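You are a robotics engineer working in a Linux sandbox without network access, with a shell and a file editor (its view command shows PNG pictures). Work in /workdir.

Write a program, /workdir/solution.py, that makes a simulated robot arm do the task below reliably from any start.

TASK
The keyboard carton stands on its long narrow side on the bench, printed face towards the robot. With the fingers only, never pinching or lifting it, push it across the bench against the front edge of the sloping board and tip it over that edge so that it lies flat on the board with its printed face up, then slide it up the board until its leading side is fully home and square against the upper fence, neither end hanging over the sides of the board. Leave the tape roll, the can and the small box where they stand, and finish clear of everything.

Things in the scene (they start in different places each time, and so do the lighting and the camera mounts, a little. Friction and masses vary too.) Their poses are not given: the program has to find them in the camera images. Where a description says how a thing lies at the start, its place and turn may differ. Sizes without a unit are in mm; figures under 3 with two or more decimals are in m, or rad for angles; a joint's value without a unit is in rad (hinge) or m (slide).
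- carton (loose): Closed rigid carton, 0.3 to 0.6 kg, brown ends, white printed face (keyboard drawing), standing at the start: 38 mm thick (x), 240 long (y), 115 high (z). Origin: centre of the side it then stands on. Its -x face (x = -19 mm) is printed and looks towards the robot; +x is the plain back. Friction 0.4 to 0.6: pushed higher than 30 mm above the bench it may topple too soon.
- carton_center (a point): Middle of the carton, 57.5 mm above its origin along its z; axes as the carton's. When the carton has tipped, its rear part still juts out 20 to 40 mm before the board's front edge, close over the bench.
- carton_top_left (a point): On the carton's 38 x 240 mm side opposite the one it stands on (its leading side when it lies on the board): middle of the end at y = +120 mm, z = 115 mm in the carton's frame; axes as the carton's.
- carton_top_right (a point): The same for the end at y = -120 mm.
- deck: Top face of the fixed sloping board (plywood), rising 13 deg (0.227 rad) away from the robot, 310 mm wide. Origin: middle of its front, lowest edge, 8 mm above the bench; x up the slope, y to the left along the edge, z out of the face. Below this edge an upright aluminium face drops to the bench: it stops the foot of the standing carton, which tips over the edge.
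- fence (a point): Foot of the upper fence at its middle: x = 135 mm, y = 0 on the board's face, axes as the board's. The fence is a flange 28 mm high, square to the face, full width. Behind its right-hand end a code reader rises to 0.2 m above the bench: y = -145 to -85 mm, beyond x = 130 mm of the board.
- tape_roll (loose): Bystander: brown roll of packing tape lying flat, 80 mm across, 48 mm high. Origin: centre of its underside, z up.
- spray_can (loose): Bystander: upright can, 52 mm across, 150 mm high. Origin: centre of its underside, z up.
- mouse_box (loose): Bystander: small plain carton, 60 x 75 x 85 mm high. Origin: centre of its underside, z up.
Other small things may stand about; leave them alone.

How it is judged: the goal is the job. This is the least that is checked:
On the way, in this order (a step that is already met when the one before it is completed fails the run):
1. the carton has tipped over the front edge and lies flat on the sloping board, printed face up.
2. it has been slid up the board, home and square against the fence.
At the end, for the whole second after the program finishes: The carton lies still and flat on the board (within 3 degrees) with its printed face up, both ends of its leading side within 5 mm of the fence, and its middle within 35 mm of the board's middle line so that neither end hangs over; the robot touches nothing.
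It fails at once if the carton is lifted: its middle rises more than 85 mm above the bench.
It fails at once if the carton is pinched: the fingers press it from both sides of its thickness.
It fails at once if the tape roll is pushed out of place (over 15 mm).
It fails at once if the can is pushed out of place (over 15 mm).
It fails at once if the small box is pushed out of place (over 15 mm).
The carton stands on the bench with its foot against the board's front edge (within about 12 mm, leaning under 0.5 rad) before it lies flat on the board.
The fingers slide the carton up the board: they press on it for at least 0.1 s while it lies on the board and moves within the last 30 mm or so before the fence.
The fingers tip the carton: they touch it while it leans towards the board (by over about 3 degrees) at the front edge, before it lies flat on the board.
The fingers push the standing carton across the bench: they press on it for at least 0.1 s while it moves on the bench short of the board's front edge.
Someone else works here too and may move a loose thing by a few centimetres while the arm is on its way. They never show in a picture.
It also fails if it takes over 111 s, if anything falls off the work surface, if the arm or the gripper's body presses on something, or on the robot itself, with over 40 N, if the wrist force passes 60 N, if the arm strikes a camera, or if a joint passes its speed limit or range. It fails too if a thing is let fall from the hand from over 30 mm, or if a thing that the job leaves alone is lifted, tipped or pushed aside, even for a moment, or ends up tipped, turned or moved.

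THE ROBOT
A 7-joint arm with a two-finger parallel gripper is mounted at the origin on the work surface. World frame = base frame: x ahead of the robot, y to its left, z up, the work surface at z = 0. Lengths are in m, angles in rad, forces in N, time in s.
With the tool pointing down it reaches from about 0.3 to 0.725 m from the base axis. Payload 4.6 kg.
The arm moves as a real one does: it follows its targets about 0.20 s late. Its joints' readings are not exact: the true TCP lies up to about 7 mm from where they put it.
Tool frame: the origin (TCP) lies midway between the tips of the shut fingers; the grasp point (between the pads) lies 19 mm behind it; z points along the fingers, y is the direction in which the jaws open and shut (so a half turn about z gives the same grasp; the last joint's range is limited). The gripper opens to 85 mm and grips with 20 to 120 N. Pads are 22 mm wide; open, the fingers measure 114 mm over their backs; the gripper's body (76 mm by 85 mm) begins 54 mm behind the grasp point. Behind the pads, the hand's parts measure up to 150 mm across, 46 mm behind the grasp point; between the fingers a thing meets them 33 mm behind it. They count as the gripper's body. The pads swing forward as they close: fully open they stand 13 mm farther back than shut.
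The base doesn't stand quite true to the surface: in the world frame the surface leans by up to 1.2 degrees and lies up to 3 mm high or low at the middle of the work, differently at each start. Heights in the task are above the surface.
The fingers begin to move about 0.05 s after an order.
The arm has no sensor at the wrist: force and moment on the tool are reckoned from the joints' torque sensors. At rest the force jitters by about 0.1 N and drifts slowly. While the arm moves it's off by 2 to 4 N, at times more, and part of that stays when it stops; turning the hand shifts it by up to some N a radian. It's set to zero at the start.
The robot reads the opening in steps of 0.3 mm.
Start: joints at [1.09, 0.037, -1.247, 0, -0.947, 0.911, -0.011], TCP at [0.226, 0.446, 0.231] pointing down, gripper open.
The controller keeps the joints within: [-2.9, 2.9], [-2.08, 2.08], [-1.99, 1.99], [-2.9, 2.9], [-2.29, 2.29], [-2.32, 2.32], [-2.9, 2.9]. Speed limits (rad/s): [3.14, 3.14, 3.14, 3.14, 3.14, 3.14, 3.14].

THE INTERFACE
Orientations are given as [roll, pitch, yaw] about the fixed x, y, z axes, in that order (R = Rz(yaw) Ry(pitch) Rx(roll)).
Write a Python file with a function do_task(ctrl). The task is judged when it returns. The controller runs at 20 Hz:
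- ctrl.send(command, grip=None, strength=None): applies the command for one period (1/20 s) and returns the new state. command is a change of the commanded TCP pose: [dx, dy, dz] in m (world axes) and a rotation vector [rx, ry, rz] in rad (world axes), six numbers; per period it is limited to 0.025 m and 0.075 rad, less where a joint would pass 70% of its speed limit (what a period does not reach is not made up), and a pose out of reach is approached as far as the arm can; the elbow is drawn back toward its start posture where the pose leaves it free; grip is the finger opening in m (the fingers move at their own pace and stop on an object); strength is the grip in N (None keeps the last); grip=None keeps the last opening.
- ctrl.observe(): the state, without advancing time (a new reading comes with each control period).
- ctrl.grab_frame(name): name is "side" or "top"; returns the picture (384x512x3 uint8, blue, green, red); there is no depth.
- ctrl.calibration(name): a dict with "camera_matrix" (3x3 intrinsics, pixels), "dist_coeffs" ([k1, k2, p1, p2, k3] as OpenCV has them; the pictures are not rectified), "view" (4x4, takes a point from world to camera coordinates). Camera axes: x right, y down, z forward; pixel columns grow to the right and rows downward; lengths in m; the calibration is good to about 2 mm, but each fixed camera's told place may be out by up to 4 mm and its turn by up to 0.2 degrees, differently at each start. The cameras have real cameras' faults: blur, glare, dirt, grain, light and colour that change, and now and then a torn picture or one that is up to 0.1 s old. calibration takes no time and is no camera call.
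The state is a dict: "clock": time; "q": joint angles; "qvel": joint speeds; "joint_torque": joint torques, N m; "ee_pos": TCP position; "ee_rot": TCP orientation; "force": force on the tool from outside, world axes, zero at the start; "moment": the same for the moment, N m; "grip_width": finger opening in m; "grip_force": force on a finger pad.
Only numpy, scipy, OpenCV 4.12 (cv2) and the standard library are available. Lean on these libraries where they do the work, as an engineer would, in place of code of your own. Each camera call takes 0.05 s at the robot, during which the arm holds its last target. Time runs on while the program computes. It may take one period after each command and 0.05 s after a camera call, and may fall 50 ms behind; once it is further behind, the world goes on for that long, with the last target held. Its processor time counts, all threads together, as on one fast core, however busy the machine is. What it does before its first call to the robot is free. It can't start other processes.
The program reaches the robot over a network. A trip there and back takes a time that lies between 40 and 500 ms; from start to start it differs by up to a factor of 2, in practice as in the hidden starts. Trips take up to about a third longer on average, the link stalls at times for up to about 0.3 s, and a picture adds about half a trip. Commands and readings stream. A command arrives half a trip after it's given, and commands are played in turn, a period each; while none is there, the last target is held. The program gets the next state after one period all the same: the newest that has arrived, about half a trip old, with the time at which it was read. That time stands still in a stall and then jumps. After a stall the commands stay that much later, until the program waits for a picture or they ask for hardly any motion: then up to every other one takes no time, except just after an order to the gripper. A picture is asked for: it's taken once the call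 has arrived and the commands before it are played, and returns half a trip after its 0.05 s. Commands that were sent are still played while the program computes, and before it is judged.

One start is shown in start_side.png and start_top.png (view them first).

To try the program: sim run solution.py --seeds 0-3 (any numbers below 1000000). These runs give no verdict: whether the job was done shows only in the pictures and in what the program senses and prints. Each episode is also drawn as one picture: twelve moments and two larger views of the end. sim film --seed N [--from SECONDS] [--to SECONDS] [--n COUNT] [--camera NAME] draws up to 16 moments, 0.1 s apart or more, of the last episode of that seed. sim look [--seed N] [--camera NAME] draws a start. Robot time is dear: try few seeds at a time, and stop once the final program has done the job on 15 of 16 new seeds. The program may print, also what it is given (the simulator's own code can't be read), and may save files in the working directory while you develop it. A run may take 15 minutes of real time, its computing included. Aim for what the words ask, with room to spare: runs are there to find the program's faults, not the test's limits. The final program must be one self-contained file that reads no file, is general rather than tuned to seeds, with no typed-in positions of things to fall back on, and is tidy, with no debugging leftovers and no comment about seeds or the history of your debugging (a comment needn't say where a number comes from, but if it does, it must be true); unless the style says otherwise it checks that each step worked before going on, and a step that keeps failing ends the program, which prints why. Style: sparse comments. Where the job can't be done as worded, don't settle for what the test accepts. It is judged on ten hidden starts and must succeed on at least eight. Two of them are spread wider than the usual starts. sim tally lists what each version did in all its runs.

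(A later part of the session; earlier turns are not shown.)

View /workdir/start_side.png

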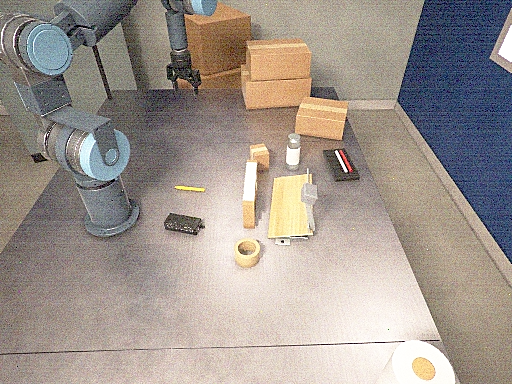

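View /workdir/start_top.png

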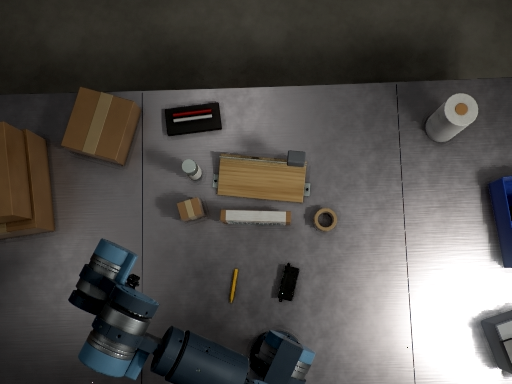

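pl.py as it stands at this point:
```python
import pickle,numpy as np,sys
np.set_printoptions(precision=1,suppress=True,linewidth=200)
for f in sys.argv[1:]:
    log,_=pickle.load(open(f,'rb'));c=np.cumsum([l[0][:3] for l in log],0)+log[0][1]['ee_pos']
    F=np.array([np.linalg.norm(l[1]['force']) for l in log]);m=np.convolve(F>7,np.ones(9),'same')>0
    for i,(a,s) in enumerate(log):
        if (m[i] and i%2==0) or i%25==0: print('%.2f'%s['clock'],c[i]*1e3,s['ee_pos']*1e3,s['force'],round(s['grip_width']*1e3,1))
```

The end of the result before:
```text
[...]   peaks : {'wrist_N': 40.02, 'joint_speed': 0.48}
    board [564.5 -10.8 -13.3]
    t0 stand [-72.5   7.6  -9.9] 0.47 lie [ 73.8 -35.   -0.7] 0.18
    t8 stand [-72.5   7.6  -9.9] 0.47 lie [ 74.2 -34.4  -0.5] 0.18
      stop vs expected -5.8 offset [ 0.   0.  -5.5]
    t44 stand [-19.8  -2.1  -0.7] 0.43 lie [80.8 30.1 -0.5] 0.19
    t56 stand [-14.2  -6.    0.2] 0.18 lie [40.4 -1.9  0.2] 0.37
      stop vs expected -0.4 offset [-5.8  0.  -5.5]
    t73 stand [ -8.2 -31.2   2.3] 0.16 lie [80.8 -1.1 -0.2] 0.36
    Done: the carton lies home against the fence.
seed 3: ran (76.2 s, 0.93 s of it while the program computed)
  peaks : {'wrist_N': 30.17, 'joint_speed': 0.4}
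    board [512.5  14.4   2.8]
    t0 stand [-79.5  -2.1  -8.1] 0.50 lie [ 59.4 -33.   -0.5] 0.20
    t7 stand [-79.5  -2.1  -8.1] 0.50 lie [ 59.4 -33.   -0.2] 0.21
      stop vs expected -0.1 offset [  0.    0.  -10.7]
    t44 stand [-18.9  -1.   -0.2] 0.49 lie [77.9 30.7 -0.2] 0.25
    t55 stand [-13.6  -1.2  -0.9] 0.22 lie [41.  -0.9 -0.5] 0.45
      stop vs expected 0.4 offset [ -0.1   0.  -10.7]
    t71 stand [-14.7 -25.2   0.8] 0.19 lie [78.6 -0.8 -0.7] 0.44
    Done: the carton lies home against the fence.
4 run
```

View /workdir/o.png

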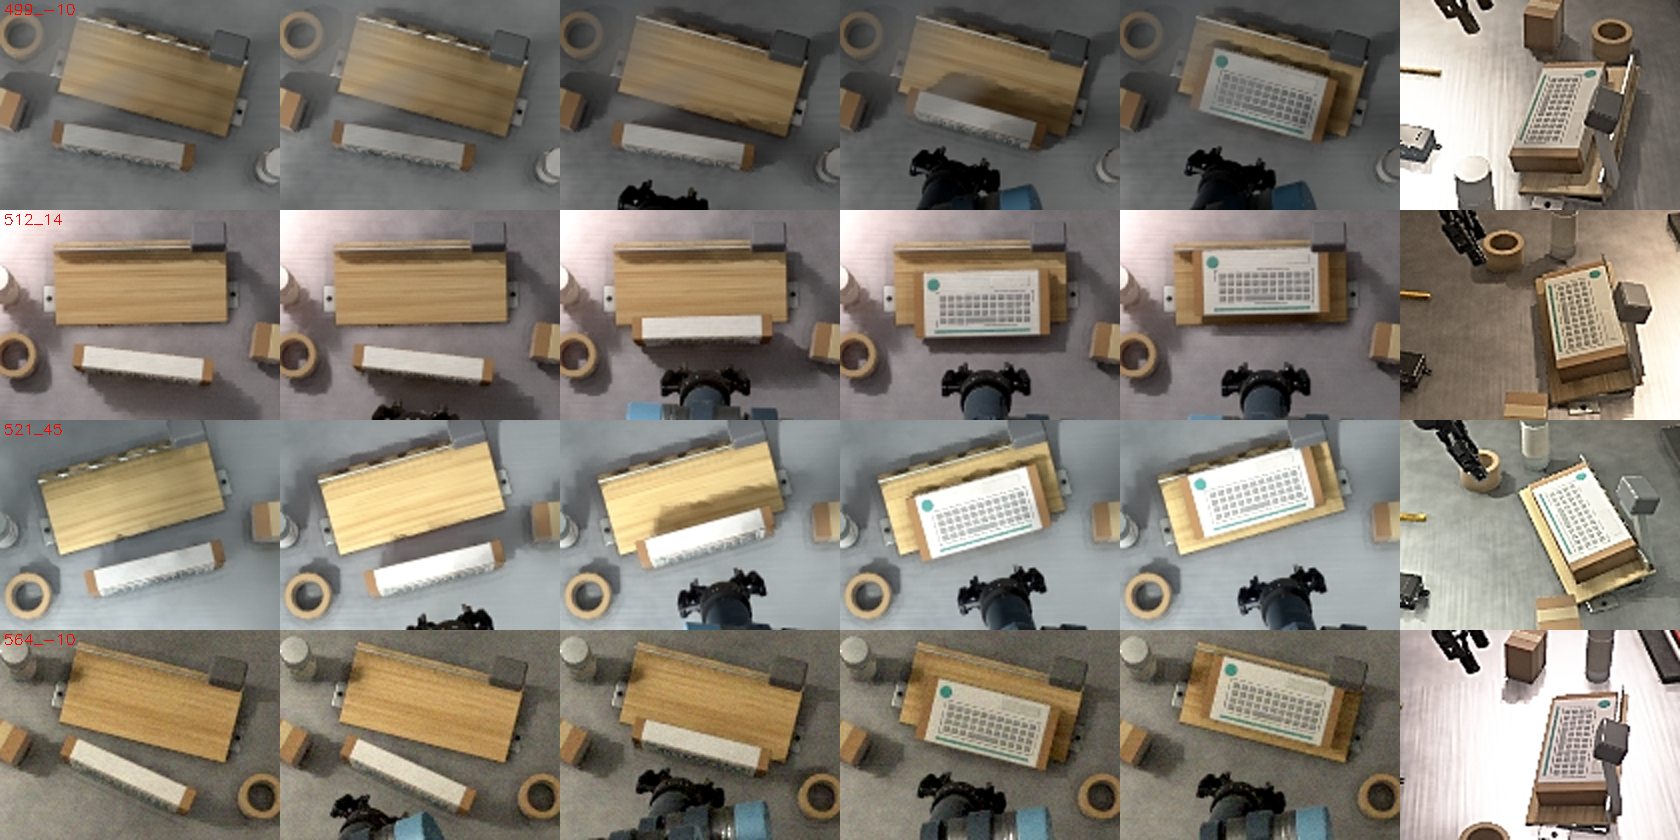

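```bash
cd /workdir; cat > pl.py <<'E'
import pickle,numpy as np,sys
np.set_printoptions(precision=2,suppress=True,linewidth=200)
log=pickle.load(open(sys.argv[1],'rb'))[0];c=np.cumsum([l[0][:3] for l in log],0)+log[0][1]['ee_pos']
F=np.array([np.linalg.norm(l[1]['force']) for l in log]);m=np.convolve(F>12,np.ones(7),'same')>0
for i,(a,s) in enumerate(log):
    if (m[i] and i%2==0) or i%int(sys.argv[2])==0: print('%.2f'%s['clock'],(c[i]*1e3).round(1),(s['ee_pos']*1e3).round(1),s['force'].round(1),s['q'])
E
python3 pl.py data/r_499_-10.pkl 20; echo; python3 pl.py data/r_564_-10.pkl 2000
```

```text
0.00 [226.3 445.7 231.1] [226.3 445.7 231.1] [0. 0. 0.] [ 1.09  0.04 -1.25  0.   -0.95  0.91 -0.01]
5.08 [260.5 331.7 222.6] [235.1 416.5 229.4] [-1.   1.9 -0.4] [ 1.05 -0.07 -1.35 -0.   -0.99  0.85  0.04]
6.08 [308.3 180.5 211.5] [280.3 269.2 218.6] [ 1.   1.7 -1.2] [ 0.81 -0.53 -1.73 -0.04 -1.16  0.61  0.24]
7.08 [353.7  43.5 201.6] [329.9 116.7 207.1] [ 1.9 -0.7  0.7] [ 0.53 -0.83 -1.94 -0.14 -1.32  0.42  0.41]
11.89 [360.1  35.8 197.1] [356.1  36.7 201.3] [ 2.9 -2.2  1.6] [ 0.38 -0.86 -1.97 -0.21 -1.43  0.25  0.5 ]
12.90 [376.8  32.7 132.1] [377.2  33.2 178.6] [ 2.1 -3.6  2. ] [ 0.33 -0.77 -1.98 -0.19 -1.44  0.14  0.47]
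15.16 [376.7  32.7  61.3] [376.8  33.4 106. ] [ 1.1 -4.3  1.2] [ 0.33 -0.53 -1.99 -0.19 -1.75 -0.41  0.52]
16.15 [376.6  32.7  11.4] [376.8  33.3  28.3] [ 2.1 -3.1  0.6] [ 0.32 -0.17 -1.99 -0.22 -2.03 -1.04  0.59]
17.16 [376.6  32.7  10.8] [376.6  32.9  11.6] [ 2.8 -2.5  0.9] [ 0.32 -0.08 -1.99 -0.23 -2.09 -1.18  0.61]
18.16 [376.6  32.7   9. ] [376.6  33.   10.2] [ 2.6 -2.6  0.6] [ 0.32 -0.07 -1.99 -0.23 -2.09 -1.18  0.61]
19.15 [376.6  32.7   7.2] [376.7  32.9   8.5] [ 3.2 -3.8  0.8] [ 0.32 -0.07 -1.99 -0.23 -2.09 -1.19  0.62]
20.15 [376.6  32.7   5.4] [376.7  32.9   6.7] [ 3.1 -2.2  1.9] [ 0.32 -0.06 -1.99 -0.23 -2.09 -1.2   0.62]
21.16 [376.6  32.8   3.6] [376.7  32.9   5. ] [ 3.1 -2.8  1.7] [ 0.32 -0.05 -1.99 -0.23 -2.09 -1.21  0.62]
22.16 [376.6  32.8   1.8] [376.7  32.9   3.2] [ 2.8 -1.9  1.6] [ 0.32 -0.05 -1.99 -0.23 -2.09 -1.22  0.62]
23.16 [376.5  32.8   0.1] [376.7  32.5   1.4] [ 2.9 -3.   1.8] [ 0.32 -0.04 -1.99 -0.23 -2.09 -1.22  0.62]
24.15 [376.5  32.8  -1.7] [376.6  33.   -0.4] [ 3.  -3.3  0.8] [ 0.32 -0.03 -1.99 -0.23 -2.09 -1.23  0.62]
25.16 [376.5  32.8  -3.5] [376.6  33.   -2.2] [ 2.1 -3.1  1.3] [ 0.32 -0.02 -1.99 -0.23 -2.09 -1.24  0.62]
25.46 [376.5  32.8  -4. ] [376.7  33.   -2.6] [ 0.5 -2.7  7.1] [ 0.32 -0.02 -1.99 -0.23 -2.09 -1.24  0.62]
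25.55 [376.5  32.8   1.2] [376.7  33.   -2.7] [-1.  -2.8 11.2] [ 0.32 -0.02 -1.99 -0.23 -2.09 -1.24  0.62]
25.66 [376.6  32.8   4.6] [376.8  33.   -2.8] [-2.3 -2.5 15.3] [ 0.32 -0.02 -1.99 -0.23 -2.09 -1.24  0.62]
25.76 [376.6  32.7   7.1] [376.8  33.   -2.9] [-3.9 -2.3 19.9] [ 0.32 -0.02 -1.99 -0.23 -2.09 -1.24  0.62]
25.85 [376.6  32.7   7.1] [376.8  33.   -2.9] [-5.6 -2.2 23.7] [ 0.32 -0.02 -1.99 -0.23 -2.09 -1.24  0.62]
25.96 [376.6  32.7   7.1] [376.8  32.9  -2.9] [-5.3 -1.5 22.4] [ 0.32 -0.02 -1.99 -0.23 -2.1  -1.24  0.62]
26.06 [376.6  32.7   7.1] [376.9  32.6  -1.4] [ 2.2 -2.8  2.2] [ 0.32 -0.02 -1.99 -0.23 -2.1  -1.24  0.62]
26.15 [376.6  32.7   7.1] [377.   32.5   1.3] [ 2.3 -3.9  0.2] [ 0.32 -0.03 -1.99 -0.23 -2.1  -1.24  0.62]
28.38 [388.6  30.6   6.9] [377.8  33.3   7.5] [ 2.7 -4.   0.1] [ 0.32 -0.04 -1.98 -0.23 -2.12 -1.24  0.62]
29.38 [408.6  26.9   6.4] [397.   29.2   6.9] [ 1.3 -2.7  0.6] [ 0.35  0.01 -1.99 -0.3  -2.14 -1.36  0.7 ]
30.38 [426.5  17.9   6. ] [416.4  23.7   6.5] [ 1.4 -0.9  0.6] [ 0.38  0.11 -1.99 -0.42 -2.23 -1.56  0.86]
31.38 [444.    7.9   5.6] [434.3  15.7   7.1] [ 0.1 -2.1  0.1] [ 0.42  0.19 -1.99 -0.57 -2.29 -1.69  1.06]
32.38 [446.7   6.4   5.6] [452.3   8.1   8.2] [ 0.  -2.2  1.9] [ 0.45  0.24 -1.99 -0.7  -2.29 -1.71  1.24]
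33.38 [448.6   5.3   5.6] [455.    7.1   8.7] [-0.1 -1.5  2.6] [ 0.44  0.25 -1.98 -0.7  -2.29 -1.71  1.23]
34.18 [451.2   3.7   5.6] [456.2   6.4   8.5] [-8.   3.2  6.4] [ 0.44  0.25 -1.97 -0.7  -2.29 -1.71  1.23]
34.27 [449.1   4.3   5.9] [456.3   6.3   8.5] [-10.9   4.3   8.4] [ 0.44  0.25 -1.97 -0.7  -2.29 -1.71  1.23]
34.38 [444.9   5.4   6.5] [456.4   6.3   8.4] [-13.9   5.5  10.8] [ 0.44  0.25 -1.97 -0.69 -2.29 -1.71  1.23]
34.48 [440.7   6.6   7.1] [456.5   6.3   8.3] [-18.3   7.   14.2] [ 0.44  0.25 -1.97 -0.69 -2.29 -1.71  1.23]
34.58 [437.2   7.5   7.6] [456.6   6.2   8.3] [-22.    8.6  17.2] [ 0.44  0.25 -1.97 -0.69 -2.29 -1.71  1.23]
34.67 [436.4   7.7   8.9] [456.6   6.2   8.2] [-25.1  10.3  20. ] [ 0.44  0.25 -1.97 -0.69 -2.29 -1.71  1.23]
34.77 [435.4   8.   14.7] [456.8   6.1   8.1] [-35.5  15.4  25.7] [ 0.44  0.25 -1.97 -0.69 -2.29 -1.71  1.23]
34.88 [433.7   8.5  25.1] [456.7   5.9   7.9] [-15.6   3.9   8.8] [ 0.43  0.25 -1.97 -0.69 -2.29 -1.71  1.22]
34.98 [431.8   9.   36.7] [456.    5.5   8.5] [ 1.2 -1.9  0.9] [ 0.43  0.25 -1.97 -0.68 -2.29 -1.71  1.21]
35.37 [424.2  11.1  83. ] [444.9   7.8  12.1] [ 3.2 -4.3  0.4] [ 0.43  0.21 -1.98 -0.63 -2.29 -1.67  1.16]
36.38 [405.7  16.2 195.5] [424.2  12.6 115.6] [ 1.7 -4.9  0.7] [ 0.29 -0.1  -1.74 -0.27 -2.24 -1.13  0.63]
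37.37 [405.2  16.4 199. ] [410.5  16.7 201.1] [ 2.9 -5.1  0.7] [ 0.26 -0.29 -1.57 -0.19 -1.99 -0.46  0.5 ]
38.38 [399.   15.4 196.3] [412.5  17.3 201.9] [ 3.2 -4.7  0.5] [ 0.27 -0.43 -1.67 -0.19 -1.72 -0.16  0.5 ]
39.38 [399.   15.4 196.3] [406.6  16.3 199.3] [ 3.2 -1.1  1.2] [ 0.28 -0.54 -1.77 -0.2  -1.59 -0.03  0.51]
40.38 [397.6  15.5 195.9] [406.6  16.3 199.3] [ 3.1 -1.   1.4] [ 0.28 -0.57 -1.8  -0.2  -1.54  0.03  0.51]
45.42 [419.2  13.9 118.3] [411.2  15.8 177.3] [ 2.1 -3.9  0.6] [ 0.31 -0.61 -1.89 -0.23 -1.5  -0.    0.55]
46.44 [441.4   9.9  79.6] [436.7  12.3  86.2] [ 0.3 -3.3  0.7] [ 0.46 -0.24 -1.99 -0.45 -1.99 -0.99  0.9 ]
47.42 [462.6   4.   84.4] [458.    8.3  83.3] [ 0.4 -1.9  2.1] [ 0.41 -0.15 -1.93 -0.44 -1.99 -1.05  0.86]
48.43 [484.   -2.   87.4] [479.    2.4  89.3] [ 1.7 -3.4  1.4] [ 0.35 -0.1  -1.85 -0.4  -1.97 -1.03  0.78]
49.44 [501.2  -6.8  86.2] [500.7  -3.6  90.2] [ 1.7 -2.6  1.3] [ 0.3  -0.07 -1.8  -0.37 -1.89 -0.95  0.72]
50.44 [482.3  -1.5  93.6] [507.5  -5.6  89.3] [ 3.  -3.7  1.4] [ 0.29 -0.11 -1.82 -0.36 -1.79 -0.84  0.69]
51.44 [408.7  18.9 182.4] [464.5   6.4 127.3] [ 3.  -3.1  0.5] [ 0.3  -0.23 -1.78 -0.3  -1.89 -0.73  0.63]
56.34 [397.9  22.  194.8] [405.1  22.9 199. ] [ 3.  -3.6  0.8] [ 0.31 -0.48 -1.72 -0.22 -1.69 -0.13  0.55]
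57.34 [431.7  17.2  88.5] [418.6  20.8 156.1] [ 2.5 -2.9  1.5] [ 0.35 -0.52 -1.89 -0.26 -1.62 -0.21  0.61]
58.34 [442.5  15.6  17.9] [450.1  16.1  57.4] [ 2.5 -2.9  3.4] [ 0.48 -0.11 -1.99 -0.5  -1.99 -1.11  0.99]
59.34 [442.5  15.6   4.6] [452.8  17.1   9.1] [ 2.2 -2.9  1.5] [ 0.5   0.25 -1.99 -0.74 -2.28 -1.69  1.34]
60.34 [439.4  15.    3.3] [453.2  17.2   8.9] [ 3.1 -2.8  1.3] [ 0.5   0.25 -1.99 -0.74 -2.29 -1.69  1.34]
61.34 [439.4  15.    3.3] [453.2  17.4   9. ] [ 3.8 -4.2  2.5] [ 0.51  0.25 -1.99 -0.74 -2.29 -1.69  1.34]
62.34 [436.4  14.4   1.9] [453.2  17.1   9.1] [ 2.7 -4.1  2.2] [ 0.5   0.25 -1.99 -0.74 -2.29 -1.69  1.34]
63.34 [436.4  14.4   1.9] [453.1  17.1   9. ] [ 2.2 -3.7  2.2] [ 0.5   0.25 -1.99 -0.74 -2.29 -1.69  1.34]

0.00 [226.3 445.7 231.1] [226.3 445.7 231.1] [0. 0. 0.] [ 1.09  0.04 -1.25  0.   -0.95  0.91 -0.01]
28.42 [430.9  41.   -5.3] [432.6  42.1  -3.6] [-3.6 -2.5  5.7] [ 0.71  0.32 -1.99 -0.82 -2.29 -1.55  1.71]
28.52 [430.9  41.    0.1] [432.6  42.1  -3.8] [-6.2 -2.4 11.1] [ 0.71  0.32 -1.99 -0.82 -2.29 -1.55  1.72]
28.62 [430.9  41.    1.6] [432.7  42.1  -3.9] [-9.9 -1.8 17.2] [ 0.71  0.32 -1.99 -0.82 -2.29 -1.55  1.72]
28.71 [430.9  41.    2.3] [432.7  42.1  -3.9] [-13.3  -1.8  23.6] [ 0.71  0.32 -1.99 -0.82 -2.29 -1.55  1.72]
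28.82 [430.9  41.    2.3] [432.8  42.1  -4. ] [-17.9  -0.9  31.7] [ 0.71  0.32 -1.99 -0.83 -2.29 -1.55  1.72]
28.92 [430.9  41.    2.3] [432.8  42.1  -4.1] [-22.1  -0.1  36.8] [ 0.71  0.32 -1.99 -0.83 -2.29 -1.55  1.72]
29.02 [430.9  41.    2.3] [432.8  42.4  -2.6] [-1.3 -2.5 -0.1] [ 0.71  0.32 -1.99 -0.82 -2.29 -1.55  1.71]
40.73 [514.7  -0.5   1.7] [515.5   1.3   2.5] [-10.   -0.8  -0.6] [ 0.33  0.2  -1.83 -0.5  -1.9  -1.23  0.89]
40.83 [514.9  -0.6   1.7] [515.6   1.2   2.4] [-11.4   0.4   0.1] [ 0.33  0.2  -1.83 -0.49 -1.89 -1.22  0.89]
40.92 [510.3   1.4   1.8] [515.7   1.2   2.3] [-12.7   1.6   0.6] [ 0.33  0.19 -1.83 -0.49 -1.89 -1.22  0.89]
41.02 [506.9   2.3   2.3] [515.8   1.1   2.3] [-13.6   2.1   1.1] [ 0.33  0.19 -1.83 -0.49 -1.89 -1.22  0.88]
41.14 [502.7   3.3   2.8] [515.8   1.1   2.2] [-15.2   2.5   2. ] [ 0.32  0.19 -1.83 -0.49 -1.89 -1.22  0.88]
41.23 [498.5   4.2   3.4] [515.9   1.    2.2] [-16.3   3.5   2.9] [ 0.32  0.19 -1.83 -0.49 -1.88 -1.21  0.88]
41.33 [496.4   4.7   3.7] [516.    1.    2.1] [-17.8   4.2   3.3] [ 0.32  0.19 -1.84 -0.49 -1.88 -1.21  0.87]
41.43 [495.9   4.9   7.2] [515.8   1.1   2.1] [-10.1  -0.1   0.4] [ 0.32  0.19 -1.84 -0.48 -1.88 -1.21  0.87]
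41.53 [494.7   5.2  15.3] [514.7   2.1   2.5] [-0.3 -1.9 -1.6] [ 0.33  0.18 -1.84 -0.49 -1.88 -1.21  0.88]
69.66 [565.8 -14.1  15.9] [566.  -12.9  15.9] [-11.4  -1.7  -1.7] [ 0.2   0.05 -1.83 -0.34 -1.43 -0.67  0.62]
69.74 [566.  -14.2  16. ] [566.  -12.9  15.9] [-12.5  -1.6  -1.1] [ 0.2   0.05 -1.83 -0.34 -1.43 -0.67  0.62]
69.85 [566.2 -14.2  16. ] [566.1 -13.   15.9] [-13.7  -1.5  -0.2] [ 0.2   0.05 -1.83 -0.34 -1.42 -0.67  0.62]
69.95 [566.4 -14.3  16.1] [566.2 -13.1  15.9] [-15.4  -1.3   0.6] [ 0.2   0.05 -1.83 -0.34 -1.42 -0.66  0.62]
70.05 [566.6 -14.3  16.1] [566.3 -13.2  15.8] [-16.6  -1.3   1.4] [ 0.2   0.05 -1.83 -0.34 -1.42 -0.66  0.62]
70.15 [560.9 -13.   15. ] [566.3 -13.2  15.8] [-17.7  -0.9   2.1] [ 0.2   0.05 -1.83 -0.34 -1.42 -0.66  0.62]
70.26 [557.5 -12.1  15.5] [566.4 -13.3  15.8] [-19.4  -0.5   3.3] [ 0.2   0.04 -1.83 -0.34 -1.42 -0.66  0.62]
70.36 [553.3 -11.2  16.1] [566.5 -13.3  15.8] [-20.7   0.2   4.6] [ 0.2   0.04 -1.83 -0.34 -1.42 -0.66  0.62]
70.46 [549.1 -10.2  16.6] [566.5 -13.4  15.7] [-22.2   0.3   4.9] [ 0.2   0.04 -1.83 -0.34 -1.41 -0.65  0.62]
70.55 [547.   -9.7  16.9] [566.5 -13.4  15.7] [-21.6   0.3   6. ] [ 0.2   0.04 -1.84 -0.34 -1.41 -0.65  0.62]
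70.65 [545.5  -9.3  20.1] [565.8 -12.6  15.9] [-2.6 -2.9 -1.7] [ 0.2   0.04 -1.84 -0.34 -1.41 -0.65  0.62]
```

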